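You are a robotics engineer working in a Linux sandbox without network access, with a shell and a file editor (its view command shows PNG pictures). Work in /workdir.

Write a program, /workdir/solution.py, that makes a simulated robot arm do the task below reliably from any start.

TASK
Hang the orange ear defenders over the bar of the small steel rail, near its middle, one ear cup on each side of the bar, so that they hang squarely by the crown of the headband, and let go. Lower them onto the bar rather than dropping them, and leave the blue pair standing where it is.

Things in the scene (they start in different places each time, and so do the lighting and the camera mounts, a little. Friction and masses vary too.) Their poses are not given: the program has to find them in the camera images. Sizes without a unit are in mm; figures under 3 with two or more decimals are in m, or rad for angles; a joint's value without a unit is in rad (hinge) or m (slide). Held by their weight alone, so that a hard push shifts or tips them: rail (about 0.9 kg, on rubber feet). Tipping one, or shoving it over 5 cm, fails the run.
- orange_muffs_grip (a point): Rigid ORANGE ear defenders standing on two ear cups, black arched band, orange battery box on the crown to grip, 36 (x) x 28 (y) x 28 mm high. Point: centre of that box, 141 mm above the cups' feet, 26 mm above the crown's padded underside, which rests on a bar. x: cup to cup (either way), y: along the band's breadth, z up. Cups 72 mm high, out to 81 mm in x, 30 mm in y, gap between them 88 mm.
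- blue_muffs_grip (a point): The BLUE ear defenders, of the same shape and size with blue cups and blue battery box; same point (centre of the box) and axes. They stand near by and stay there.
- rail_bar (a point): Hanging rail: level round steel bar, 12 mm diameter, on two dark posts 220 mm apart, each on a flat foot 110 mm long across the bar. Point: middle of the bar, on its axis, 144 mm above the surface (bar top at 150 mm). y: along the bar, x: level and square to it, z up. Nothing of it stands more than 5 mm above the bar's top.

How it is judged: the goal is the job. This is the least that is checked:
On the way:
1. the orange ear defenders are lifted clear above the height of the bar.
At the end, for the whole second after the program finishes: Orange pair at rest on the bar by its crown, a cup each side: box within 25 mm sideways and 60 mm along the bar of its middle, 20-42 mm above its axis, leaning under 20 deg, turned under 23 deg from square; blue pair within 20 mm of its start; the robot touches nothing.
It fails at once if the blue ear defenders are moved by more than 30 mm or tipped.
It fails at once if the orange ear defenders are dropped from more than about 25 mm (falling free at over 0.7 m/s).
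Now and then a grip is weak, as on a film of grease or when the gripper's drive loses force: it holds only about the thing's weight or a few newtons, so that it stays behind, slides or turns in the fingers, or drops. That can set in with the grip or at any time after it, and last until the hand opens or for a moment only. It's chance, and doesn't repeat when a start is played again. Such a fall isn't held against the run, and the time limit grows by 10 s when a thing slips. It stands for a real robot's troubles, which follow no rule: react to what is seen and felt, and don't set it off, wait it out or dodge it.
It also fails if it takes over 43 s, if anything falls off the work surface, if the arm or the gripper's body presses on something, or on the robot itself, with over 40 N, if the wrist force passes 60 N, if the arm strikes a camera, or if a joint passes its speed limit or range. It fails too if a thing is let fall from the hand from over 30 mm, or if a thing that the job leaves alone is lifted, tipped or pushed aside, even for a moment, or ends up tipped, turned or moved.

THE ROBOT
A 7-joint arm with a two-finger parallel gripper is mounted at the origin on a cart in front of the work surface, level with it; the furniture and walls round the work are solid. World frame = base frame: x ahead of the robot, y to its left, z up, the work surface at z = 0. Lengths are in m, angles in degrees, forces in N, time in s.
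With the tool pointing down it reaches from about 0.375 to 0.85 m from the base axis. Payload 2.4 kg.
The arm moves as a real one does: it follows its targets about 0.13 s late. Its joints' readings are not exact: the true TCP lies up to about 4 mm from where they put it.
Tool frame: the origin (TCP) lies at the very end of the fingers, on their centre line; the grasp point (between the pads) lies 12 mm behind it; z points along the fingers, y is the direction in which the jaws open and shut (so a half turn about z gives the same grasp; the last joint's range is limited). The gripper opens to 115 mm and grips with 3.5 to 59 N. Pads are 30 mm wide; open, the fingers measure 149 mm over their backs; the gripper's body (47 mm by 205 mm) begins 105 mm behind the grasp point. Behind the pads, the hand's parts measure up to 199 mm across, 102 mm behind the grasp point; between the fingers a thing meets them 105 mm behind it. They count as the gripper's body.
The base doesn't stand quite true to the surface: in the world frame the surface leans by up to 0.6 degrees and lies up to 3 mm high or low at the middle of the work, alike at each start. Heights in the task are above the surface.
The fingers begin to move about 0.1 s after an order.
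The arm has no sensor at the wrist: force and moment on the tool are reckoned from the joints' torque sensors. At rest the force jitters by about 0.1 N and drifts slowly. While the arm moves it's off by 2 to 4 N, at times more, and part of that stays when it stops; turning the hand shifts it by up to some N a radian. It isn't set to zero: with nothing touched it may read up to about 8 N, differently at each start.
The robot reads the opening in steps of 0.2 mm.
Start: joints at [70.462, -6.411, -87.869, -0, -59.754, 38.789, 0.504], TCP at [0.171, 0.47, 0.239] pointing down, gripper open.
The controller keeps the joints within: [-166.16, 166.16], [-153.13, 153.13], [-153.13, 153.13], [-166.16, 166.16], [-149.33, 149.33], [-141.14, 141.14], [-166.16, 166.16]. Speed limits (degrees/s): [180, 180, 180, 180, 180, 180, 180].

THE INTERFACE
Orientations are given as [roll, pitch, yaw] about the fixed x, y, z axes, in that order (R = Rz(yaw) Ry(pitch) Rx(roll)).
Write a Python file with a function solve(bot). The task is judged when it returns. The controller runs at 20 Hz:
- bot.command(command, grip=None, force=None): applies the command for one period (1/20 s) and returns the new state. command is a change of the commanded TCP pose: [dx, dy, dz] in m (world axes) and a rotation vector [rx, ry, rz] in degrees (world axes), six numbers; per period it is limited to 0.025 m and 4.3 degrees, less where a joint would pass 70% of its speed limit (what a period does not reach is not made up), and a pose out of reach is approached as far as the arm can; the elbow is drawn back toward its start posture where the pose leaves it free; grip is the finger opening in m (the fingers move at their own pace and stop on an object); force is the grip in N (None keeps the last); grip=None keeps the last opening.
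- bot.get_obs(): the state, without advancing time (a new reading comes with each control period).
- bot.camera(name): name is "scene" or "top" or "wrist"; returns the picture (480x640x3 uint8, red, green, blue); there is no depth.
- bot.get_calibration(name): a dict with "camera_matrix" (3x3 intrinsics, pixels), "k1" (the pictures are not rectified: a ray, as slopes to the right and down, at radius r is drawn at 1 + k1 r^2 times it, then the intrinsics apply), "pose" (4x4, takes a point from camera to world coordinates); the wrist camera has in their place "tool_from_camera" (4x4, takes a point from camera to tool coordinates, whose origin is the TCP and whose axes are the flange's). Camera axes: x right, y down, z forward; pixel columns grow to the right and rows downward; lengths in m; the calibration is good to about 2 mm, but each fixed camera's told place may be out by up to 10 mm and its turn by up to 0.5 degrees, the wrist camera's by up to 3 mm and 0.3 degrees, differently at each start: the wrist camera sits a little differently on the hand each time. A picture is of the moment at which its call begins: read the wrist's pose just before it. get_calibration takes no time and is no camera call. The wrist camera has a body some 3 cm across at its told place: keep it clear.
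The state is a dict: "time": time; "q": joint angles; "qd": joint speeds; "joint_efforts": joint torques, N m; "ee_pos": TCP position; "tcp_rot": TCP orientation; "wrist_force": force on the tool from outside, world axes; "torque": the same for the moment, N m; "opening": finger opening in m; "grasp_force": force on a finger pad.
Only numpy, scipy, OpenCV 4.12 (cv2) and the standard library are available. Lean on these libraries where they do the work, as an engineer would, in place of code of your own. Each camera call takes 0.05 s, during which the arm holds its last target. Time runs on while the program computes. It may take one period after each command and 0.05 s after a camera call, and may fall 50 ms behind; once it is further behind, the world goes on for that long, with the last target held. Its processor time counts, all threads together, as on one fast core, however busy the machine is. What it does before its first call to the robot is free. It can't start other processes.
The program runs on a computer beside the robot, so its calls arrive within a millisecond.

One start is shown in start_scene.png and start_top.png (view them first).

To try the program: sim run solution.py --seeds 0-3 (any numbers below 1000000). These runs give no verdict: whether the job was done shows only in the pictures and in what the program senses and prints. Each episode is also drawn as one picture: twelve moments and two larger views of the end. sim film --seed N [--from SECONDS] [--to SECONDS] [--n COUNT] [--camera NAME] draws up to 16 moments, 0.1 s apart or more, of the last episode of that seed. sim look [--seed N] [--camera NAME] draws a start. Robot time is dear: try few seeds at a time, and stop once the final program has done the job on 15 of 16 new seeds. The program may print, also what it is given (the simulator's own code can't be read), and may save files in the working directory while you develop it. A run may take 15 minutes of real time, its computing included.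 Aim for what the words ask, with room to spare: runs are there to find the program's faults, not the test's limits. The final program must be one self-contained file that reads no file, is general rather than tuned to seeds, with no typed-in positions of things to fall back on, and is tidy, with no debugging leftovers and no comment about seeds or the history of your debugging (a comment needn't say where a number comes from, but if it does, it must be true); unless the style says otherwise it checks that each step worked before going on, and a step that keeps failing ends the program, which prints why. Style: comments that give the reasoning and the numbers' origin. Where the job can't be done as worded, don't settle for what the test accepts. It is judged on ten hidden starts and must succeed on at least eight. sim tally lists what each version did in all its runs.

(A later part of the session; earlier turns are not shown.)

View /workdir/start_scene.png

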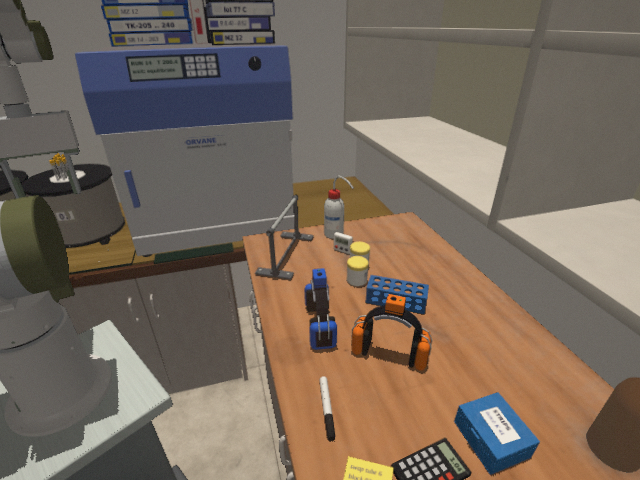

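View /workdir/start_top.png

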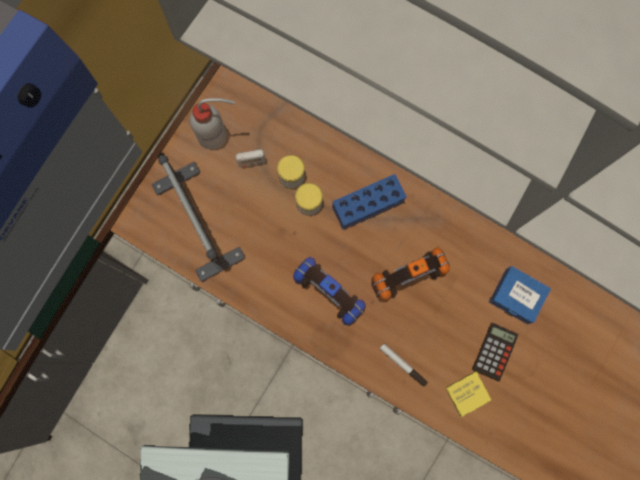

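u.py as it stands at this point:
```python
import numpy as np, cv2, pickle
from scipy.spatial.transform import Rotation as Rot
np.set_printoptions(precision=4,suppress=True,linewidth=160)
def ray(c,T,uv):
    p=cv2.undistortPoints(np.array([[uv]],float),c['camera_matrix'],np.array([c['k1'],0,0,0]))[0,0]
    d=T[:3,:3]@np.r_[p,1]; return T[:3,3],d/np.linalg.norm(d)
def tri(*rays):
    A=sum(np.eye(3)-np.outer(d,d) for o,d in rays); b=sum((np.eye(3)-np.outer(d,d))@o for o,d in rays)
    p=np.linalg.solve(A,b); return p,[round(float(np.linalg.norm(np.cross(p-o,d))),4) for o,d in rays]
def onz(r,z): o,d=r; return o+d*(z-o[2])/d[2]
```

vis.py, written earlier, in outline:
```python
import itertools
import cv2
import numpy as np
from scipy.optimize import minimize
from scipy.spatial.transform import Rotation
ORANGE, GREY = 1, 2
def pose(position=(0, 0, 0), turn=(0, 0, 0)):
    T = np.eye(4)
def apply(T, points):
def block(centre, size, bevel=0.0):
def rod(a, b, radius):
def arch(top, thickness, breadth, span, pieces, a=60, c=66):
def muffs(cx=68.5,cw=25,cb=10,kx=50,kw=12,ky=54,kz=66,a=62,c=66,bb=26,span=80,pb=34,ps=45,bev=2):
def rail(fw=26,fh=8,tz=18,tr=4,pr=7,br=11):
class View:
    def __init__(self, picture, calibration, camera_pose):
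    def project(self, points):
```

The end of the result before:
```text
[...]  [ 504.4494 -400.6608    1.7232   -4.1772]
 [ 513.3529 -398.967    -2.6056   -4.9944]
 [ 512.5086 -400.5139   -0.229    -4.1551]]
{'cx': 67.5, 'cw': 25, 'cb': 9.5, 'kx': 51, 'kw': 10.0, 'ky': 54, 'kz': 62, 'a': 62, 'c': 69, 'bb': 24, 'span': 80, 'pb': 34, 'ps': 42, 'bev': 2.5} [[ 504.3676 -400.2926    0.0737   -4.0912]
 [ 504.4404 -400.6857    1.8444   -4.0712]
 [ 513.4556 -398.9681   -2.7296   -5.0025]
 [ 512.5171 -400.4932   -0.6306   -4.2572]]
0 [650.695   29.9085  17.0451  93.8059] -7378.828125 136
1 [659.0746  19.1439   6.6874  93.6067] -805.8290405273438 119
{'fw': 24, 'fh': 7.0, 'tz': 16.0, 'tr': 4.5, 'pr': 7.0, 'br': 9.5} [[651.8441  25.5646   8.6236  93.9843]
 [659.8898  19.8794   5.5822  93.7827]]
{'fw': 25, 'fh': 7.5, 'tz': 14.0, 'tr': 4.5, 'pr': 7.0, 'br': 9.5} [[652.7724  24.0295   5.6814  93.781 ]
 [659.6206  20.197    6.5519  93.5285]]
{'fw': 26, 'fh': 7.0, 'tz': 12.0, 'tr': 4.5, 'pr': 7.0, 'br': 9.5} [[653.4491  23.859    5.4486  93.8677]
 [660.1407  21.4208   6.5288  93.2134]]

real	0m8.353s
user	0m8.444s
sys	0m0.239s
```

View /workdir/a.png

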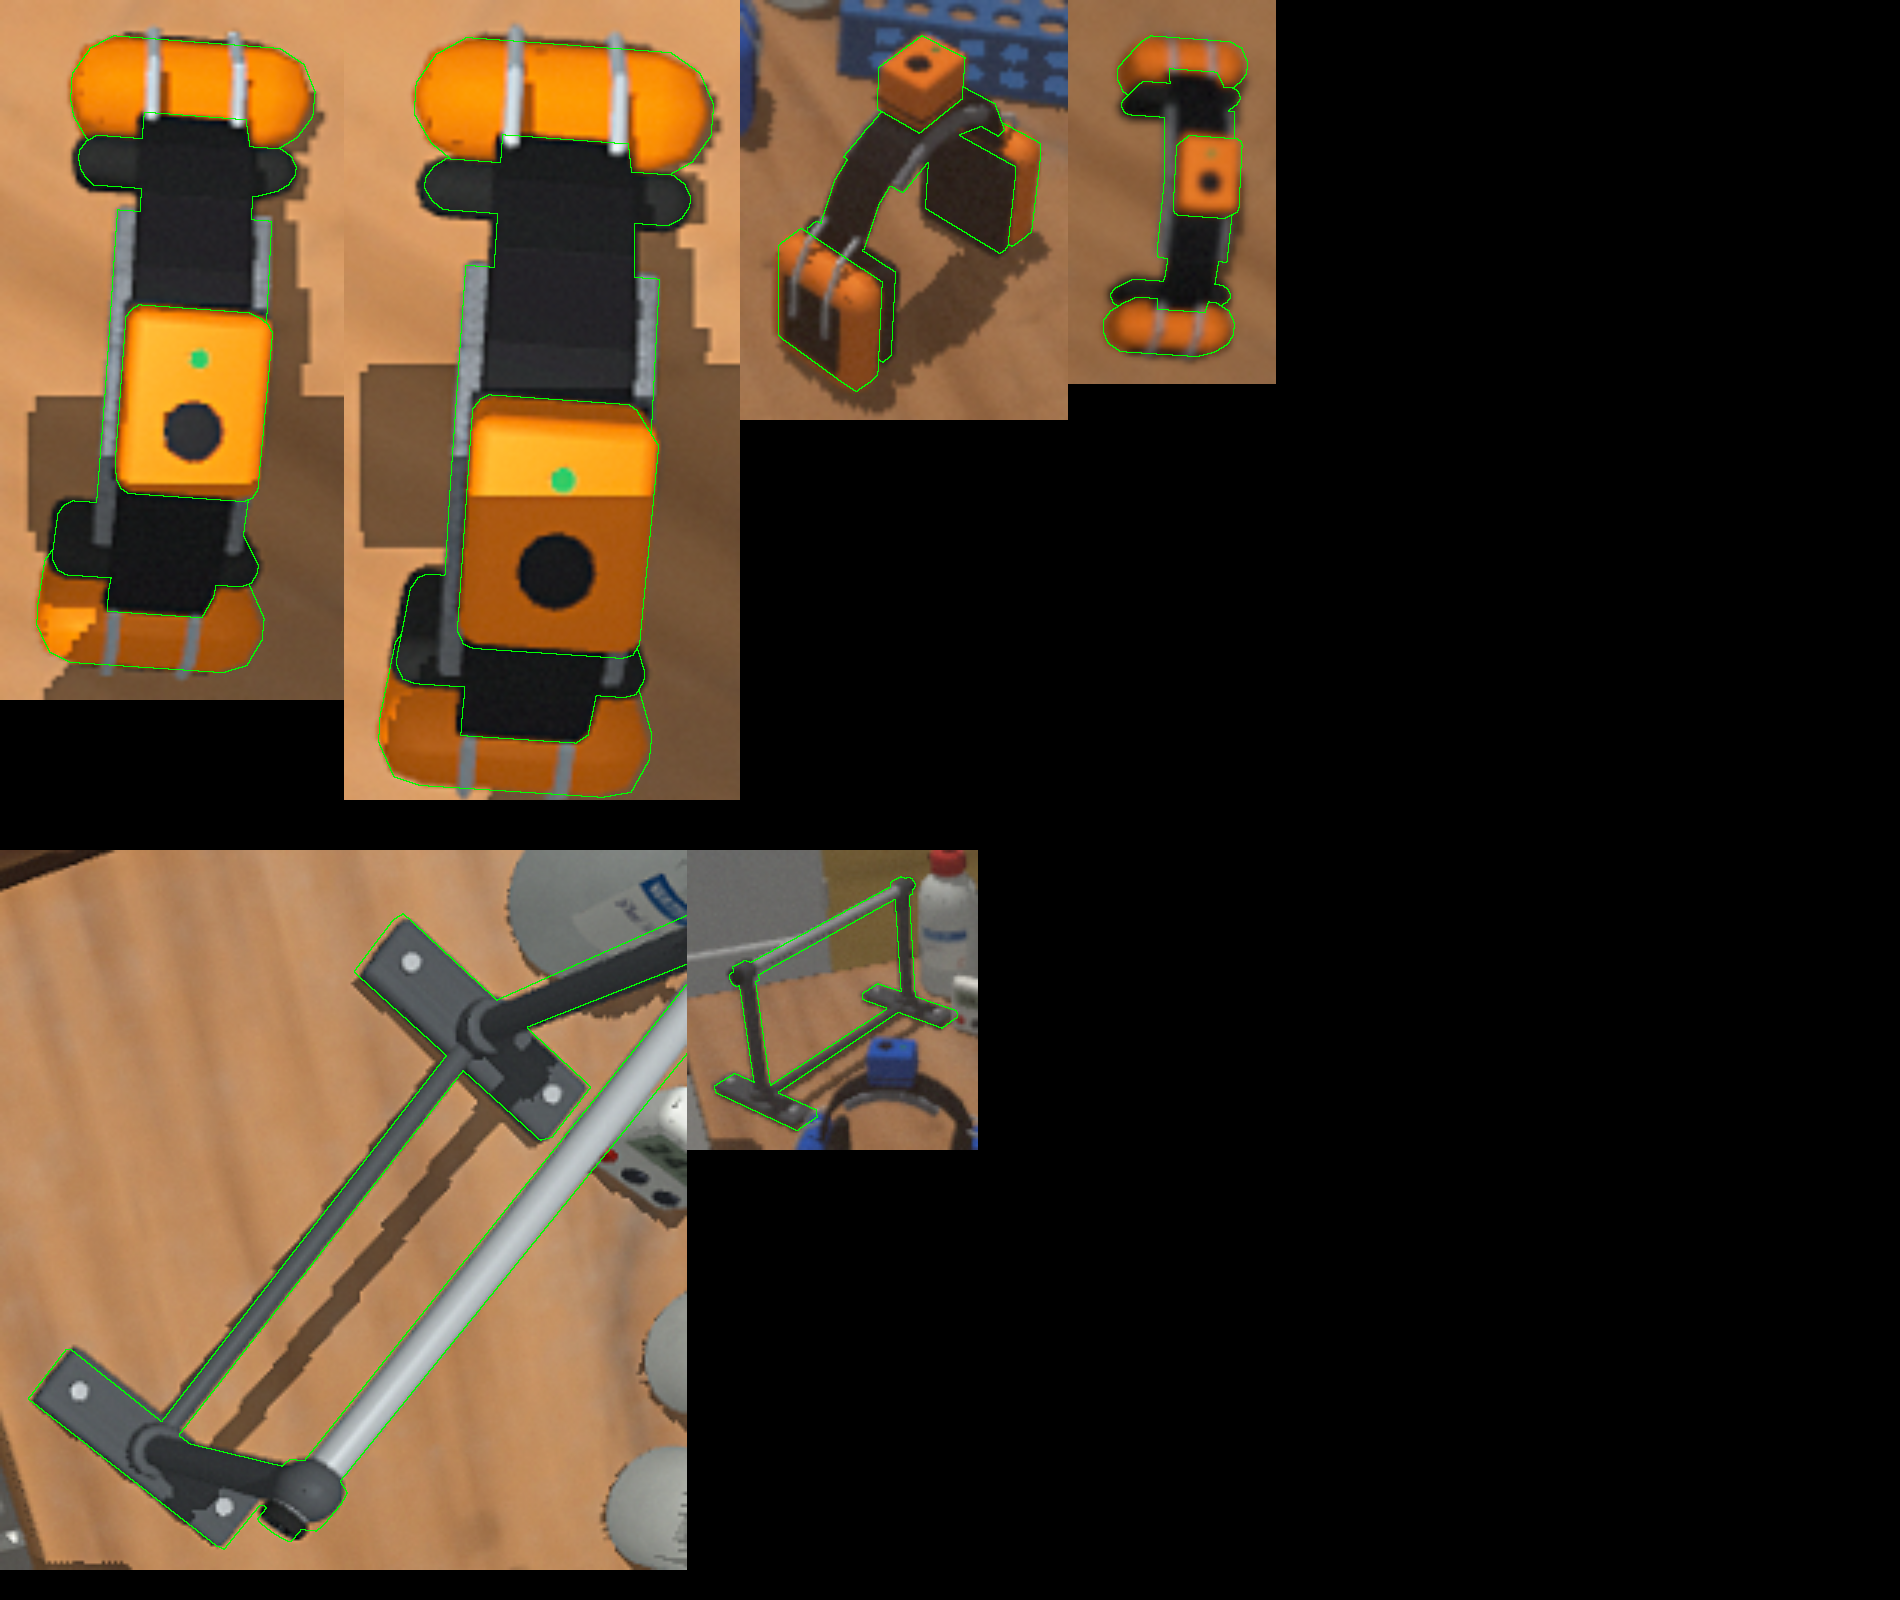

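```bash
cd /workdir; cat > t3.py <<'E'
from u import *
from vis import *
log,pics=pickle.load(open('d/p2.pkl','rb'))
A=[];b=[]
for c,o in log:
    q=np.radians(o['q']); 
    if abs(q[3])>0.002: continue
    a=np.cumsum([q[1],-q[2],-q[4],q[5]]); p=o['ee_pos']
    r=p[0]*np.cos(q[0])+p[1]*np.sin(q[0])
    A.append(np.r_[np.sin(a),1,0]);b.append(r);A.append(np.r_[np.cos(a),0,1]);b.append(p[2])
x,res,*_=np.linalg.lstsq(np.array(A),np.array(b),rcond=None);print(x,res)
o=pics[12][1]
t=lambda uv:ray(pics[14][2],pics[14][2]['pose'],uv); s=lambda uv:ray(pics[13][2],pics[13][2]['pose'],uv)
print(o['ee_pos'],tri(s((423,77)),t((550,305))))
print('upper shelf',tri(s((516,22)),t((579,194))))
cv2.imwrite('a.png',np.hstack([cv2.resize(pics[13][3][0:320,280:560,::-1],None,fx=3,fy=3),cv2.resize(pics[14][3][160:480,320:600,::-1],None,fx=3,fy=3)]))
E
python3 t3.py
```

View /workdir/a.png

```text
[ 0.324   0.4574  0.1339  0.3691 -0.0001  0.322 ] [0.]
[ 0.4905 -0.3999  0.1801] (array([ 0.4355, -0.4941,  0.5551]), [0.0106, 0.0106])
upper shelf (array([ 0.5833, -0.5337,  0.6047]), [0.0024, 0.0024])
```

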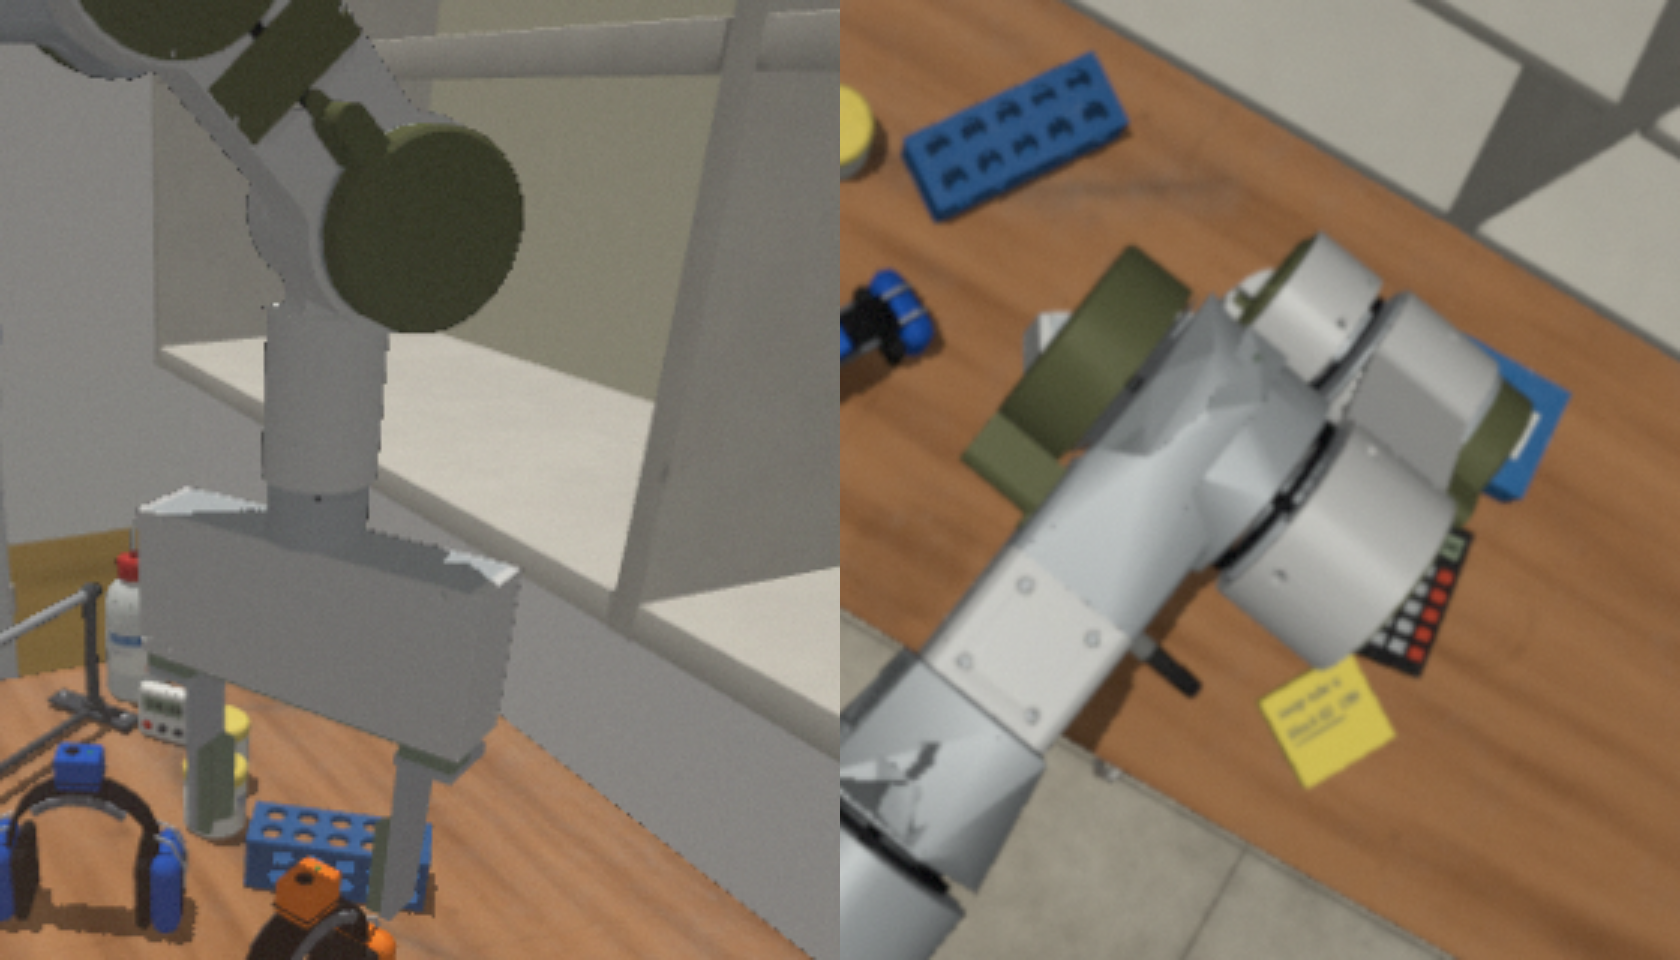

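```bash
cd /workdir; cat > solution.py <<'E'
"""Hang the orange ear defenders over the bar of the rail.

The top camera finds rail and ear defenders to a centimetre or two. The wrist camera then
measures both by matching a drawn model to its picture; as both are seen from much the same
place on the hand, most of that camera's mounting error cancels when one is put on the other.
Units are m, degrees, N and s; the shapes' sizes are in mm.
"""
import itertools

import cv2
import numpy as np
from scipy.optimize import minimize
from scipy.spatial.transform import Rotation

cv2.setNumThreads(1)  # all threads' time is charged, so more of them gain nothing

PERIOD = 0.05
UP = np.array([0.0, 0.0, 1.0])

# The fixed furniture, triangulated from the two fixed cameras: level unit vectors from the
# robot towards the shelves and the oven, and the distance of the shelves' front from the base.
TO_SHELVES = np.array([0.865, -0.502, 0.0])
TO_OVEN = np.array([0.5, 0.866, 0.0])
SHELF_FRONT = 0.762

# Heights from the task, in the frames of the two things (origin on the surface below each).
BOX_CENTRE = 0.141
CROWN_UNDERSIDE = 0.115
BAR_TOP = 0.150

LEAN = 15.0          # about the jaw axis; takes the wrist, 0.37 m up, 0.1 m from the furniture
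GRIP_HEIGHT = 0.132  # of the fingertips: 5 mm up the box, above the band's wider padding
CARRY_HEIGHT = 0.185  # of the cups' feet: 30 mm over the blue pair, 35 mm over the bar
WIDE, READY = 0.115, 0.075  # openings: for a clear view; 23 mm to spare each side of the box
GRIP_FORCE = 30.0
HELD = (0.022, 0.038)  # openings that mean the 28 mm box is between the pads
CONTACT_FORCE = 4.0  # above the reading's scatter in a slow, steady descent
ATTEMPTS = 4


class Failure(Exception):
    """The job cannot go on."""


class Slip(Exception):
    """The ear defenders are not in the hand as they should be."""


# ---------------------------------------------------------------- geometry

def pose(position=(0, 0, 0), turn=(0, 0, 0)):
    """4x4 transform from a position and [roll, pitch, yaw]."""
    T = np.eye(4)
    T[:3, :3] = Rotation.from_euler("xyz", turn, degrees=True).as_matrix()
    T[:3, 3] = position
    return T


def apply(T, points):
    return np.asarray(points) @ T[:3, :3].T + T[:3, 3]


def angles(T):
    return Rotation.from_matrix(T[:3, :3]).as_euler("xyz", degrees=True)


def tilt(T):
    return np.degrees(np.arccos(np.clip(T[2, 2], -1, 1)))


def facing_away(T, direction):
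    """Both things look the same after a half turn: take the one whose x is away from direction."""
    return T if T[:3, 0] @ direction < 0 else T @ pose(turn=(0, 0, 180))


# ---------------------------------------------------------------- shapes

ORANGE, GREY = 0, 1  # black, grey and steel all count as GREY


def block(centre, size, bevel=0.0):
    """Corners of a box whose edges are rounded off by about `bevel`."""
    signs = np.array(list(itertools.product((-1, 1), repeat=3)))
    cuts = bevel * np.vstack([1 - np.eye(3), np.full(3, 0.42)]) if bevel else np.zeros((1, 3))
    return np.vstack([centre + signs * (np.array(size) / 2 - cut) for cut in cuts]) / 1000


def rod(a, b, radius):
    """Corners of a round rod from a to b, which lies along one of the axes."""
    turn = np.arange(12) * np.pi / 6
    ring = radius * np.c_[np.cos(turn), np.sin(turn)] @ np.eye(3)[np.equal(a, b)]
    return np.vstack([a + ring, b + ring]) / 1000


def arch(inset, thickness, breadth, span, pieces):
    """Convex pieces of a strip that follows the headband's ellipse, `inset` inside it."""
    rims = [[((62 - t) * np.sin(q), y, 69 + (58 - t) * np.cos(q))
             for t in (inset, inset + thickness) for y in (-breadth / 2, breadth / 2)]
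            for q in np.radians(np.linspace(-span, span, pieces + 1))]
    return [np.array(p + q) / 1000 for p, q in zip(rims, rims[1:])]


# A shape is a list of (colour, convex parts at about one height). Sizes that the task does not
# give were measured in the camera pictures.
SIDES = (-1, 1)
MUFFS = [
    (ORANGE, [block((0, 0, 141), (36, 28, 28), 2.5)]),
    (ORANGE, [block((s * 67.5, 0, 36), (25, 60, 72), 9.5) for s in SIDES]),
    (GREY, [block((s * 51, 0, 36), (10, 54, 62), 4) for s in SIDES]
     + [block((s * 80.5, 0, 36), (1, 36, 48)) for s in SIDES]),
    (GREY, arch(0, 5, 24, 80, 6) + arch(6, 6, 34, 42, 2)),
]
RAIL = [
    (GREY, [rod((0, -124, 144), (0, 124, 144), 6)]
     + [block((0, s * 110, 144), (19, 19, 19), 5) for s in SIDES]),
    (GREY, [rod((0, s * 110, 0), (0, s * 110, 144), 7) for s in SIDES]),
    (GREY, [rod((0, -110, 11), (0, 110, 11), 4.5)]
     + [block((0, s * 110, 5.5), (110, 26, 7)) for s in SIDES]),
]


def fill(canvas, corners, value):
    """Draw a convex part, with corners placed to a sixteenth of a pixel."""
    cv2.fillConvexPoly(canvas, cv2.convexHull(np.round(corners * 16).astype(np.int32)), value, shift=4)


# ---------------------------------------------------------------- vision

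class View:
    """One picture, as evidence (-1 to 1) at each pixel for ORANGE and for GREY."""

    def __init__(self, picture, calibration, camera_pose):
        self.K, self.k1 = np.array(calibration["camera_matrix"]), calibration["k1"]
        self.from_world = np.linalg.inv(camera_pose)
        # Warmth hardly changes in shadow. The wooden bench (about 0.35) is the reference for
        # the light's colour: orange lies well above it, neutral things about 0.36 below.
        red, green, blue = cv2.split(picture.astype(np.float32))
        warmth = (red - blue) / (red + blue + 10)
        wood = np.median(warmth[::4, ::4][((warmth > 0.15) & (red > 1.15 * green))[::4, ::4]])
        orange = (warmth - wood - 0.14) / 0.06
        grey = (0.2 - np.abs(warmth - wood + 0.36)) / 0.1
        self.evidence = np.clip(cv2.merge([orange, grey]), -1, 1)

    def project(self, points):
        p = apply(self.from_world, points)
        slopes = p[..., :2] / np.maximum(p[..., 2:], 0.01)
        r2 = np.minimum((slopes ** 2).sum(-1, keepdims=True), 1.4)  # beyond that, out of view
        return slopes * (1 + self.k1 * r2) * np.diag(self.K)[:2] + self.K[:2, 2]

    def ignore(self, corners):
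        """Take no evidence from the pixels that a convex thing covers."""
        fill(self.evidence, self.project(corners), (0, 0))

    def search(self, shape, rest, yaws):
        """Best place and yaw anywhere in reach for a shape resting as `rest` says."""
        cell, half = 0.004, 36
        xs, ys = np.arange(0.2, 0.9, cell), np.arange(-0.7, 0.4, cell)
        layers = []
        for colour, parts in shape:
            # Redrawn on the plane of these parts, the picture shows them at their true size.
            parts = [apply(rest, part) for part in parts]
            height = np.mean([0.25 * p[:, 2].min() + 0.75 * p[:, 2].max() for p in parts])
            grid = np.stack(np.broadcast_arrays(xs[None, :], ys[:, None], height), -1)
            plan = cv2.remap(cv2.blur(self.evidence[..., colour], (2, 2)),
                             self.project(grid).astype(np.float32), None, cv2.INTER_LINEAR,
                             borderValue=-1)
            # Less its local mean, so that broad grey things such as the floor score nothing.
            layers.append((plan - cv2.blur(plan, (15, 15)), parts))
        found = []
        for yaw in yaws:
            turn, score = pose(turn=(0, 0, yaw)), 0
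            for plan, parts in layers:
                stencil = np.zeros((2 * half + 1, 2 * half + 1), np.float32)
                for part in parts:
                    fill(stencil, apply(turn, part)[:, :2] / cell + half, 1)
                score = score + cv2.filter2D(plan, -1, stencil)
            _, best, _, (i, j) = cv2.minMaxLoc(score)
            found.append((best, xs[i], ys[j], yaw))
        _, x, y, yaw = max(found)
        return pose((x, y, 0), (0, 0, yaw)) @ rest

    def fit(self, shape, guess, free, reach=6.0):
        """Shift and turn a shape until its drawing best matches the picture.

        `free` names what may change: x, y, z (shifts) and X, Y, Z (turns), in world axes.
        `reach` is the size of the first steps, mm or degrees. Returns the pose and the mean
        evidence under the drawing: 1 if every pixel agrees, -1 if none does.
        """
        colours = [np.eye(2)[colour].tolist() for colour, group in shape for _ in group]
        parts = [part for _, group in shape for part in group]
        corners = np.vstack(parts)
        ends = np.cumsum([len(part) for part in parts])
        centres = np.array([part.mean(0) for part in parts])
        pivot = apply(guess, centres.mean(0))
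        # Work in a window round the guess, at twice the size for finer edges.
        pixels = self.project(apply(guess, corners))
        low = np.maximum(pixels.min(0).astype(int) - 25, 0)
        high = np.maximum(pixels.max(0).astype(int) + 25, 0)
        window = self.evidence[low[1]:high[1], low[0]:high[0]]
        if window.size == 0:
            return guess, -1.0
        window = cv2.resize(window, None, fx=2, fy=2)
        axes = ["xyzXYZ".index(name) for name in free]

        def moved(values):
            step = np.zeros(6)
            step[axes] = values
            T = pose(pivot + step[:3] / 1000, step[3:])
            T[:3, 3] -= T[:3, :3] @ pivot
            return T @ guess

        def drawing(values):
            T = moved(values)
            drawn = np.split(2 * (self.project(apply(T, corners)) - low) + 0.5, ends[:-1])
            canvas = np.zeros_like(window)
            distance = np.linalg.norm(apply(self.from_world @ T, centres), axis=1)
            for i in np.argsort(-distance):
                fill(canvas, drawn[i], colours[i])
            return canvas

        values = np.zeros(len(axes))
        for size in (reach, 1.5):  # the second start gets the simplex out of a premature stop
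            simplex = np.vstack([values, values + size * np.eye(len(axes))])
            values = minimize(lambda v: -np.einsum("ijk,ijk", drawing(v), window), values,
                              method="Nelder-Mead",
                              options=dict(initial_simplex=simplex, xatol=0.3, fatol=np.inf,
                                           maxfev=40 * len(axes))).x
        canvas = drawing(values)
        return moved(values), float((canvas * window).sum() / max((canvas * (window != 0)).sum(), 1))


# ---------------------------------------------------------------- arm

class Arm:
    """Moves the tool smoothly between poses and takes the pictures."""

    def __init__(self, bot):
        self.bot = bot
        self.state = bot.get_obs()
        self.target = self.tool()

    def tool(self):
        return pose(self.state["ee_pos"], self.state["tcp_rot"])

    def step(self, target=None, **gripper):
        target = self.target if target is None else target
        turn = Rotation.from_matrix(target[:3, :3] @ self.target[:3, :3].T).as_rotvec(degrees=True)
        self.state = self.bot.command(np.r_[target[:3, 3] - self.target[:3, 3], turn], **gripper)
        self.target = target

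    def settle(self):
        """Wait, in free space, until the arm stands still, and plan on from where it really is."""
        for count in range(14):
            self.step()
            if count >= 3 and np.abs(self.state["qd"]).max() < 0.5:
                break
        self.target = self.tool()

    def coordinates(self, T):
        """[x, y, z, roll, pitch, yaw], with the yaw that keeps the last joint in its range."""
        roll, pitch, yaw = angles(T)
        centred = np.degrees(np.arctan2(T[1, 3], T[0, 3])) - 180  # the yaw at mid-range
        return np.r_[T[:3, 3], roll % 360, pitch, centred + (yaw - centred + 180) % 360 - 180]

    def move(self, *waypoints, speed=0.4, acceleration=1.5, watch=None):
        """Minimum-jerk legs; each starts in the last fifth (6% of the way) of the one before."""
        points = [self.coordinates(T) for T in (self.target, *waypoints)]
        legs, begin, end = [], 0.0, 0.0
        for a, b in zip(points, points[1:]):
            length, turn = np.linalg.norm((b - a)[:3]), np.linalg.norm((b - a)[3:])
            # Such a leg peaks at 1.875 d/t and 5.77 d/t^2; the controller turns at most 86 deg/s.
            duration = max(1.875 * length / speed, np.sqrt(5.77 * length / acceleration),
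                           1.875 * turn / 82, 0.2)
            begin = end - 0.2 * min(duration, end - begin)
            end = begin + duration
            legs.append((begin, duration, b - a))
        for t in np.arange(PERIOD, end + PERIOD, PERIOD):
            point = points[0].copy()
            for begin, duration, change in legs:
                s = np.clip((t - begin) / duration, 0, 1)
                point += change * s ** 3 * (10 - 15 * s + 6 * s * s)
            self.step(pose(point[:3], point[3:]))
            if watch:
                watch()

    def set_fingers(self, opening):
        """Order an opening and wait until the fingers have stopped."""
        self.step(grip=opening, force=GRIP_FORCE)
        recent = []
        for _ in range(40):
            self.step()
            recent.append(self.state["opening"])
            if len(recent) >= 5 and np.ptp(recent[-3:]) < 0.0005:
                return

    def look(self, name):
        calibration = self.bot.get_calibration(name)
        self.state = self.bot.get_obs()
        picture = self.bot.camera(name)
        if name != "wrist":
            return View(picture, calibration, calibration["pose"])
        view = View(picture, calibration, self.tool() @ calibration["tool_from_camera"])
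        # The grey hand must not be taken for part of a thing: blank it, with 3 mm to spare.
        view.ignore(apply(self.tool(), block((0, 0, -130), (53, 211, 44))))
        for side in SIDES:
            across = side * (500 * self.state["opening"] + 9)
            view.ignore(apply(self.tool(), block((0, across, -55), (36, 22, 116))))
        return view


def shifted(T, by):
    return pose(by) @ T


def backed_off(tool, distance):
    return tool @ pose((0, 0, -distance))


# ---------------------------------------------------------------- the job

GRIP = pose((0, 0, GRIP_HEIGHT), (180, LEAN, 0))  # the tool in the ear defenders' frame
HUNG = pose((0, 0, BAR_TOP - CROWN_UNDERSIDE))    # the ear defenders in the rail's frame


def measure(view, shape, guess, free, what, reach=6.0):
    T, match = view.fit(shape, guess, free, reach)
    print(f"{what}: {T[:3, 3].round(4)} {angles(T).round(1)}, match {match:.2f}")
    if match < 0.4:
        raise Failure(f"{what} not recognised (match {match:.2f})")
    return T


def survey(arm):
    """Find both things, and measure the rail from above on the way to the ear defenders."""
    top = arm.look("top")
    rail = facing_away(top.search(RAIL, pose(), range(0, 180, 5)), TO_OVEN)
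    muffs = top.search(MUFFS, pose(), range(0, 180, 10))
    print("top", rail[:3, 3], angles(rail), muffs[:3, 3], angles(muffs), arm.bot.get_obs()["time"])
    # 45 mm past the bar, the whole rail shows above the fingertips in the wrist picture.
    above = rail @ pose((0.045, 0, 0.27), (180, 0, 0))
    arm.move(above, speed=0.45)
    arm.settle()
    view = arm.look("wrist")
    rail, _ = view.fit(RAIL, view.search(RAIL, pose(), angles(rail)[2] + np.arange(-6, 7, 2)), "xyZ")
    return measure(view, RAIL, rail, "xyzZ", "rail", 2), muffs


def pick(arm, muffs):
    muffs = facing_away(muffs, TO_SHELVES)
    arm.step(grip=READY)
    hover = backed_off(muffs @ GRIP, 0.09)
    arm.move(hover, speed=0.45)
    arm.settle()
    view = arm.look("wrist")
    muffs = measure(view, MUFFS, muffs, "xyzZ", "ear defenders", 10)
    grip = muffs @ GRIP
    arm.move(backed_off(grip, 0.04), grip, speed=0.2)
    arm.settle()
    arm.set_fingers(0.0)
    print("gripped", arm.state["opening"], arm.state["grasp_force"], arm.state["time"])
    check_grip(arm)
    return muffs


def check_grip(arm):
    if not HELD[0] < arm.state["opening"] < HELD[1]:
        raise Slip(f"the fingers stand at {arm.state['opening'] * 1000:.0f} mm")


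def hang(arm, muffs, rail):
    watch = lambda: check_grip(arm)
    lifted = shifted(arm.target, UP * (CARRY_HEIGHT - muffs[2, 3]))
    over = rail @ pose(UP * CARRY_HEIGHT) @ GRIP
    arm.move(lifted, over, speed=0.3, acceleration=0.8, watch=watch)
    arm.settle()
    held = measure(arm.look("wrist"), MUFFS, arm.tool() @ np.linalg.inv(GRIP), "xyzYZ", "in hand", 3)
    in_hand = np.linalg.inv(held) @ arm.tool()
    print("grip", in_hand[:3, 3].round(4), angles(in_hand).round(1))
    seat = rail @ HUNG @ GRIP
    arm.move(shifted(seat, UP * 0.014), speed=0.25, acceleration=0.8, watch=watch)
    forces = []
    while arm.target[2, 3] > seat[2, 3] - 0.008:
        arm.step(shifted(arm.target, -UP * 0.0007))
        watch()
        forces.append(arm.state["wrist_force"][2])
        if len(forces) > 7 and forces[-1] - np.median(forces[4:-2]) > CONTACT_FORCE:
            break
    print("contact", np.round(forces, 1), arm.tool()[2, 3] - seat[2, 3], arm.target[2, 3] - seat[2, 3])
    arm.step(shifted(arm.target, UP * (arm.tool()[2, 3] - arm.target[2, 3])))
    arm.set_fingers(READY)
    arm.move(backed_off(arm.target, 0.07), speed=0.2)
    arm.settle()


def solve(bot):
    arm = Arm(bot)
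    try:
        rail, muffs = survey(arm)
        muffs = pick(arm, muffs)
        hang(arm, muffs, rail)
        for _ in range(3):
            T = measure(arm.look("wrist"), MUFFS, rail @ HUNG, "xyzXYZ", "hung", 3)
            rel = np.linalg.inv(rail @ HUNG) @ T
            print(arm.state["time"], (apply(rel, UP * CROWN_UNDERSIDE) - UP * CROWN_UNDERSIDE).round(4), angles(rel).round(1))
        for _ in range(12):
            arm.look("wrist")
    except (Failure, Slip) as reason:
        print("Stopped:", reason)
E
cat > t4.py <<'E'
from u import *
import solution as S, time
D=pickle.load(open('d/start_0.pkl','rb')); c=D['top'][1]
for s in range(40):
    v=S.View(cv2.imread(f'looks/al_{s}.png')[...,::-1],c,c['pose'])
    t=time.process_time()
    r=S.facing_away(v.search(S.RAIL,S.pose(),range(0,180,5)),S.TO_OVEN); m=S.facing_away(v.search(S.MUFFS,S.pose(),range(0,180,10)),S.TO_SHELVES)
    t1=time.process_time()
    r2,qr=v.fit(S.RAIL,r,'xyZ'); m2,qm=v.fit(S.MUFFS,m,'xyZ'); t2=time.process_time()
    body=S.block((0,0,-160),(47,205,90)); low=body[body[:,2]>-0.13]
    g=m2@S.GRIP; p=r2@S.HUNG@S.GRIP
    def wrist(T):
        az=np.arctan2(T[1,3],T[0,3]); c0=S.apply(T,[0,0,-.369]); e=np.array([np.cos(az),np.sin(az),0]); l=np.cross(S.UP,e)
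        return np.array([c0+e*a+l*b for a in (-.042,.042) for b in (-.11,.04)])
    print(s,r2[:2,3].round(3),round(S.angles(r2)[2]),round(qr,2),m2[:2,3].round(3),round(S.angles(m2)[2]),round(qm,2),'d',np.round([np.linalg.norm(r[:3,3]-r2[:3,3])*1000,np.linalg.norm(m[:3,3]-m2[:3,3])*1000]),
      'clear lift %.0f wrist %.0f | place shelf %.0f oven %.0f'%(1000*(.762-(S.apply(g,body)@S.TO_SHELVES).max()),1000*(.762-(wrist(g)@S.TO_SHELVES).max()),1000*(.762-(wrist(p)@S.TO_SHELVES).max()),1000*(.553-(np.vstack([S.apply(p,body),wrist(p)])@S.TO_OVEN).max())),'t %.2f %.2f'%(t1-t,t2-t1))
E
python3 t4.py
```

```text
0 [0.666 0.025] -87 0.89 [ 0.512 -0.401] 176 0.57 d [2. 1.] clear lift 79 wrist 156 | place shelf 52 oven 149 t 0.79 0.07
1 [0.659 0.066] -50 0.91 [ 0.512 -0.457] 137 0.53 d [3. 1.] clear lift 74 wrist 134 | place shelf 37 oven 72 t 0.71 0.06
2 [0.645 0.028] -84 0.87 [ 0.495 -0.415] 94 0.55 d [1. 3.] clear lift 45 wrist 131 | place shelf 67 oven 152 t 0.88 0.08
3 [0.632 0.027] -64 0.91 [ 0.526 -0.451] 107 0.54 d [3. 2.] clear lift 17 wrist 103 | place shelf 55 oven 133 t 0.90 0.09
4 [0.684 0.04 ] -85 0.86 [ 0.534 -0.424] 109 0.5 d [0. 2.] clear lift 25 wrist 112 | place shelf 39 oven 123 t 0.67 0.06
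5 [0.677 0.054] -76 0.84 [ 0.474 -0.219] 93 0.5 d [3. 2.] clear lift 161 wrist 243 | place shelf 40 oven 101 t 0.72 0.06
6 [0.661 0.033] -73 0.88 [ 0.547 -0.198] 128 0.07 d [1. 4.] clear lift 158 wrist 217 | place shelf 41 oven 123 t 0.73 0.06
7 [0.664 0.061] -78 0.87 [ 0.529 -0.431] -173 0.56 d [1. 3.] clear lift 32 wrist 117 | place shelf 56 oven 105 t 0.71 0.06
8 [0.651 0.062] -56 0.85 [ 0.538 -0.221] 133 0.51 d [3. 4.] clear lift 162 wrist 220 | place shelf 46 oven 85 t 0.69 0.07
9 [0.679 0.026] -56 0.88 [ 0.524 -0.179] -162 0.42 d [3. 1.] clear lift 147 wrist 219 | place shelf 8 oven 103 t 0.69 0.06
10 [0.687 0.022] -82 0.89 [ 0.505 -0.397] -171 0.24 d [3. 1.] clear lift 67 wrist 153 | place shelf 26 oven 133 t 0.73 0.07
11 [0.639 0.04 ] -87 0.89 [ 0.482 -0.177] 103 0.55 d [5. 4.] clear lift 186 wrist 261 | place shelf 81 oven 149 t 0.73 0.06
12 [0.645 0.065] -81 0.88 [ 0.539 -0.401] 102 0.5 d [1. 4.] clear lift 23 wrist 112 | place shelf 77 oven 115 t 0.76 0.06
13 [0.682 0.068] -77 0.86 [ 0.54  -0.391] 88 0.26 d [2. 5.] clear lift 11 wrist 98 | place shelf 42 oven 88 t 0.70 0.05
14 [0.682 0.032] -54 0.89 [ 0.521 -0.204] 174 0.52 d [5. 1.] clear lift 174 wrist 238 | place shelf 5 oven 93 t 0.71 0.06
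15 [0.671 0.059] -86 0.77 [ 0.515 -0.234] 129 -0.03 d [4. 4.] clear lift 169 wrist 236 | place shelf 60 oven 115 t 0.67 0.06
16 [0.666 0.035] -74 0.9 [ 0.48  -0.406] -170 0.53 d [3. 2.] clear lift 82 wrist 167 | place shelf 39 oven 121 t 0.70 0.06
17 [0.678 0.022] -73 0.83 [ 0.482 -0.22 ] 161 0.09 d [3. 2.] clear lift 221 wrist 275 | place shelf 22 oven 125 t 0.71 0.07
18 [0.651 0.05 ] -85 0.86 [ 0.545 -0.205] 157 0.52 d [4. 3.] clear lift 181 wrist 222 | place shelf 72 oven 130 t 0.76 0.06
19 [0.655 0.064] -85 0.86 [ 0.494 -0.191] 153 0.21 d [5. 2.] clear lift 241 wrist 276 | place shelf 75 oven 118 t 0.75 0.06
20 [0.643 0.038] -66 0.91 [ 0.496 -0.244] -153 0.56 d [4. 0.] clear lift 128 wrist 213 | place shelf 52 oven 120 t 0.69 0.07
21 [0.675 0.047] -84 0.83 [ 0.516 -0.173] 101 0.15 d [4. 3.] clear lift 156 wrist 228 | place shelf 49 oven 121 t 0.68 0.05
22 [0.649 0.024] -61 0.91 [ 0.501 -0.173] -171 0.46 d [1. 3.] clear lift 183 wrist 254 | place shelf 37 oven 124 t 0.66 0.06
23 [0.671 0.045] -83 0.88 [ 0.526 -0.429] 114 0.49 d [3. 4.] clear lift 38 wrist 122 | place shelf 51 oven 123 t 0.72 0.06
24 [0.647 0.038] -67 0.91 [ 0.527 -0.405] 99 -0.01 d [4. 3.] clear lift 28 wrist 116 | place shelf 49 oven 119 t 0.73 0.07
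25 [0.639 0.008] -73 0.84 [ 0.484 -0.446] -177 0.08 d [3. 5.] clear lift 70 wrist 150 | place shelf 51 oven 156 t 0.72 0.07
26 [0.662 0.03 ] -59 0.91 [ 0.536 -0.202] 108 0.31 d [3. 2.] clear lift 133 wrist 208 | place shelf 26 oven 110 t 0.72 0.07
27 [0.67  0.028] -75 0.92 [ 0.496 -0.396] 112 0.5 d [2. 4.] clear lift 77 wrist 162 | place shelf 34 oven 126 t 0.71 0.06
28 [0.686 0.06 ] -87 0.87 [ 0.515 -0.408] -158 0.54 d [2. 3.] clear lift 35 wrist 123 | place shelf 49 oven 108 t 0.71 0.06
29 [0.632 0.043] -77 0.9 [ 0.476 -0.442] 134 0.54 d [5. 2.] clear lift 107 wrist 170 | place shelf 76 oven 135 t 0.71 0.06
30 [0.645 0.032] -64 0.84 [ 0.534 -0.184] 101 0.28 d [1. 2.] clear lift 135 wrist 208 | place shelf 46 oven 121 t 0.73 0.06
31 [0.681 0.012] -68 0.88 [ 0.544 -0.44 ] 110 0.4 d [1. 0.] clear lift 9 wrist 95 | place shelf 11 oven 126 t 0.75 0.07
32 [0.638 0.042] -75 0.91 [ 0.521 -0.176] 169 0.5 d [3. 1.] clear lift 197 wrist 250 | place shelf 67 oven 130 t 0.69 0.05
33 [0.654 0.052] -77 0.9 [ 0.489 -0.42 ] 153 0.54 d [5. 1.] clear lift 129 wrist 175 | place shelf 60 oven 116 t 0.66 0.06
34 [0.628 0.063] -61 0.86 [ 0.504 -0.187] -164 -0.02 d [3. 1.] clear lift 163 wrist 238 | place shelf 70 oven 101 t 0.67 0.06
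35 [0.648 0.036] -50 0.79 [ 0.473 -0.248] -163 0.01 d [0. 1.] clear lift 157 wrist 246 | place shelf 34 oven 103 t 0.68 0.06
36 [0.644 0.033] -72 0.89 [ 0.494 -0.45 ] -168 0.09 d [1. 3.] clear lift 45 wrist 130 | place shelf 55 oven 131 t 0.70 0.07
37 [0.67  0.047] -59 0.88 [ 0.487 -0.453] 96 0.51 d [3. 4.] clear lift 34 wrist 119 | place shelf 26 oven 92 t 0.71 0.07
38 [0.656 0.026] -62 0.88 [ 0.542 -0.243] 148 0.15 d [2. 2.] clear lift 174 wrist 213 | place shelf 32 oven 119 t 0.81 0.07
39 [0.659 0.044] -75 0.86 [ 0.515 -0.186] 115 0.57 d [3. 4.] clear lift 171 wrist 241 | place shelf 50 oven 118 t 0.65 0.06
```

```bash
cd /workdir; cat > t5.py <<'E'
from u import *
import solution as S, time
D=pickle.load(open('d/start_0.pkl','rb')); c=D['top'][1]
for s in range(40):
    im=cv2.imread(f'looks/al_{s}.png')[...,::-1]
    v=S.View(im,c,c['pose'])
    m=v.search(S.MUFFS,S.pose(),range(0,180,10)); m,q=v.fit(S.MUFFS,m,'xyZ'); r=v.search(S.RAIL,S.pose(),range(0,180,5))
    f=im.astype(np.float32); w=(f[...,0]-f[...,2])/(f[...,0]+f[...,2]+10); red,green,blue=cv2.split(f)
    wood=np.median(w[(w>.15)&(red>1.15*green)])
    def at(T,P):
        uv=v.project(S.apply(T,np.array(P)/1000)).round().astype(int); return f[uv[:,1],uv[:,0]], w[uv[:,1],uv[:,0]]
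    co,wo=at(m,[(68,19,68),(-68,19,68),(68,-19,68),(-68,-19,68),(12,7,155),(-12,-7,155),(12,-7,155),(-12,7,155)])
    cb,wb=at(m,[(32,0,119),(-32,0,119),(40,0,113),(-40,0,113)]); cr,wr=at(r,[(0,y,148) for y in (-50,0,50)])
    print(s,'wood %.2f orange %.2f black %.2f steel %.2f'%(wood,np.median(wo),np.median(wb),np.median(wr)),np.median(co,0),np.median(cb,0),np.median(f[(abs(w-wood)<.02)],0),np.percentile(f.reshape(-1,3),.3,axis=0),round(q,2))
E
python3 t5.py
```

```text
0 wood 0.35 orange 0.71 black -0.03 steel -0.01 [219.  112.   33.5] [19.  17.5 20.5] [147. 104.  68.] [20. 21. 17.] 0.57
1 wood 0.38 orange 0.71 black -0.00 steel 0.02 [208.5 103.5  30. ] [19. 20. 19.] [145.  99.  61.] [18. 18. 14.] 0.53
2 wood 0.36 orange 0.70 black -0.02 steel 0.01 [216.5 110.   32.5] [19.5 20.  20.5] [153. 107.  68.] [18. 16. 12.] 0.55
3 wood 0.34 orange 0.68 black -0.05 steel 0.00 [218.5 108.5  36.5] [21.5 22.5 24.5] [144. 102.  68.] [20. 20. 16.] 0.54
4 wood 0.36 orange 0.67 black -0.04 steel -0.01 [189.5 114.   34. ] [20.  21.5 22. ] [164. 115.  74.] [16. 16. 12.] 0.5
5 wood 0.38 orange 0.66 black -0.02 steel 0.02 [185.  113.   34.5] [16.5 17.5 17.5] [161. 110.  69.] [15. 16. 12.] 0.5
6 wood 0.34 orange 0.61 black 0.22 steel 0.00 [166.  110.5  37. ] [42.5 30.5 25. ] [140.  99.  66.] [14. 15. 11.] 0.07
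7 wood 0.36 orange 0.68 black -0.09 steel 0.00 [174.5 101.   29. ] [13.5 14.  16. ] [133.  93.  60.] [12. 12.  9.] 0.56
8 wood 0.39 orange 0.66 black 0.00 steel 0.01 [190.  125.5  35. ] [21.5 21.5 22. ] [169. 114.  70.] [16. 16. 12.] 0.51
9 wood 0.36 orange 0.62 black -0.01 steel -0.01 [199.5 123.5  43.5] [18.5 20.  19. ] [156. 109.  70.] [16. 16. 12.] 0.42
10 wood 0.36 orange 0.67 black 0.18 steel -0.00 [219. 111.  39.] [38.  28.5 25. ] [151. 105.  68.] [26. 29. 22.] 0.24
11 wood 0.35 orange 0.73 black -0.01 steel 0.01 [194.   94.5  24.5] [19.  18.  19.5] [142.  99.  65.] [17. 16. 12.] 0.55
12 wood 0.35 orange 0.67 black -0.02 steel -0.01 [201.5 118.5  35.5] [18.5 16.5 19. ] [149. 106.  69.] [16. 16. 12.] 0.5
13 wood 0.34 orange 0.66 black 0.16 steel -0.01 [213.5 112.   38.5] [41.  32.5 29. ] [143. 103.  68.] [26. 29. 23.] 0.26
14 wood 0.36 orange 0.68 black -0.03 steel -0.00 [216.  115.5  37.5] [23.  22.5 23. ] [153. 106.  69.] [20. 23. 18.] 0.52
15 wood 0.35 orange 0.59 black 0.21 steel 0.01 [192.  124.   46.5] [53.  39.5 32.5] [165. 116.  76.] [26. 27. 22.] -0.03
16 wood 0.36 orange 0.68 black -0.08 steel -0.00 [196.5 110.5  33.5] [19.5 22.  24. ] [160. 113.  73.] [16. 17. 12.] 0.53
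17 wood 0.39 orange 0.66 black 0.25 steel 0.05 [172.5  88.   31. ] [40.5 29.  22.5] [135.  91.  56.] [22. 22. 17.] 0.09
18 wood 0.36 orange 0.70 black -0.01 steel -0.00 [216.  108.5  35. ] [17.  18.  17.5] [142.  99.  63.] [18. 18. 14.] 0.52
19 wood 0.36 orange 0.66 black 0.22 steel 0.02 [190.5  98.5  33. ] [39.5 29.5 23.5] [140.  98.  63.] [21. 22. 18.] 0.21
20 wood 0.34 orange 0.70 black 0.00 steel -0.01 [192. 102.  29.] [19.5 20.  19.5] [126.  90.  60.] [19. 29. 22.] 0.56
21 wood 0.34 orange 0.64 black 0.20 steel -0.00 [193.  109.   38.5] [45.  34.5 28. ] [143. 101.  66.] [23. 23. 21.] 0.15
22 wood 0.37 orange 0.63 black -0.02 steel -0.01 [197.  134.   40.5] [19.5 19.5 20.5] [165. 113.  72.] [16. 17. 13.] 0.46
23 wood 0.38 orange 0.74 black 0.00 steel 0.02 [172.   81.5  20.5] [14.5 14.  14.5] [131.  89.  55.] [14. 15. 11.] 0.49
24 wood 0.36 orange 0.59 black 0.25 steel -0.01 [168. 118.  40.] [49.5 35.5 26.5] [156. 108.  70.] [13. 12.  9.] -0.01
25 wood 0.34 orange 0.67 black 0.21 steel 0.01 [195. 100.  34.] [49.  36.5 30.5] [152. 107.  70.] [28. 28. 22.] 0.08
26 wood 0.34 orange 0.64 black 0.15 steel -0.03 [194.  113.5  38.5] [37.  28.5 26. ] [142. 101.  67.] [18. 19. 14.] 0.31
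27 wood 0.36 orange 0.71 black -0.03 steel -0.02 [181.  94.  27.] [17.5 17.  19. ] [136.  96.  61.] [14. 15. 11.] 0.5
28 wood 0.34 orange 0.66 black -0.07 steel -0.02 [203. 111.  38.] [18.  19.5 21.5] [148. 105.  70.] [17. 16. 13.] 0.54
29 wood 0.37 orange 0.72 black 0.02 steel -0.01 [209. 103.  29.] [17. 17. 16.] [145. 100.  64.] [18. 18. 14.] 0.54
30 wood 0.34 orange 0.68 black 0.15 steel -0.01 [188.5 100.   31. ] [31.  26.5 21.5] [133.  94.  62.] [18. 22. 19.] 0.28
31 wood 0.36 orange 0.61 black -0.05 steel 0.01 [200.  124.   45.5] [21.5 23.  23.5] [153. 108.  68.] [16. 15. 12.] 0.4
32 wood 0.34 orange 0.64 black -0.12 steel -0.02 [163.  112.5  31.5] [12.5 12.  16. ] [143. 102.  67.] [11. 12.  9.] 0.5
33 wood 0.33 orange 0.67 black -0.02 steel -0.01 [195.5 113.5  34. ] [18. 17. 19.] [155. 112.  75.] [16. 19. 16.] 0.54
34 wood 0.36 orange 0.65 black 0.27 steel 0.04 [189.5 111.5  36. ] [51. 37. 28.] [153. 106.  68.] [27. 28. 23.] -0.02
35 wood 0.35 orange 0.64 black 0.25 steel 0.01 [184.   98.   36.5] [49.  35.5 27. ] [144. 102.  66.] [23. 24. 20.] 0.01
36 wood 0.37 orange 0.66 black 0.24 steel 0.01 [187.  114.5  34. ] [42. 31. 24.] [156. 108.  68.] [18. 18. 13.] 0.09
37 wood 0.36 orange 0.67 black -0.04 steel -0.02 [180.  110.5  31. ] [13.5 15.  15.5] [142. 100.  64.] [13. 13. 10.] 0.51
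38 wood 0.35 orange 0.64 black 0.21 steel -0.00 [175.  109.5  34. ] [37.  28.5 22. ] [143. 101.  66.] [16. 15. 11.] 0.15
39 wood 0.36 orange 0.70 black -0.04 steel -0.02 [201.  113.   31.5] [22.  22.  24.5] [162. 112.  73.] [17. 18. 14.] 0.57
```

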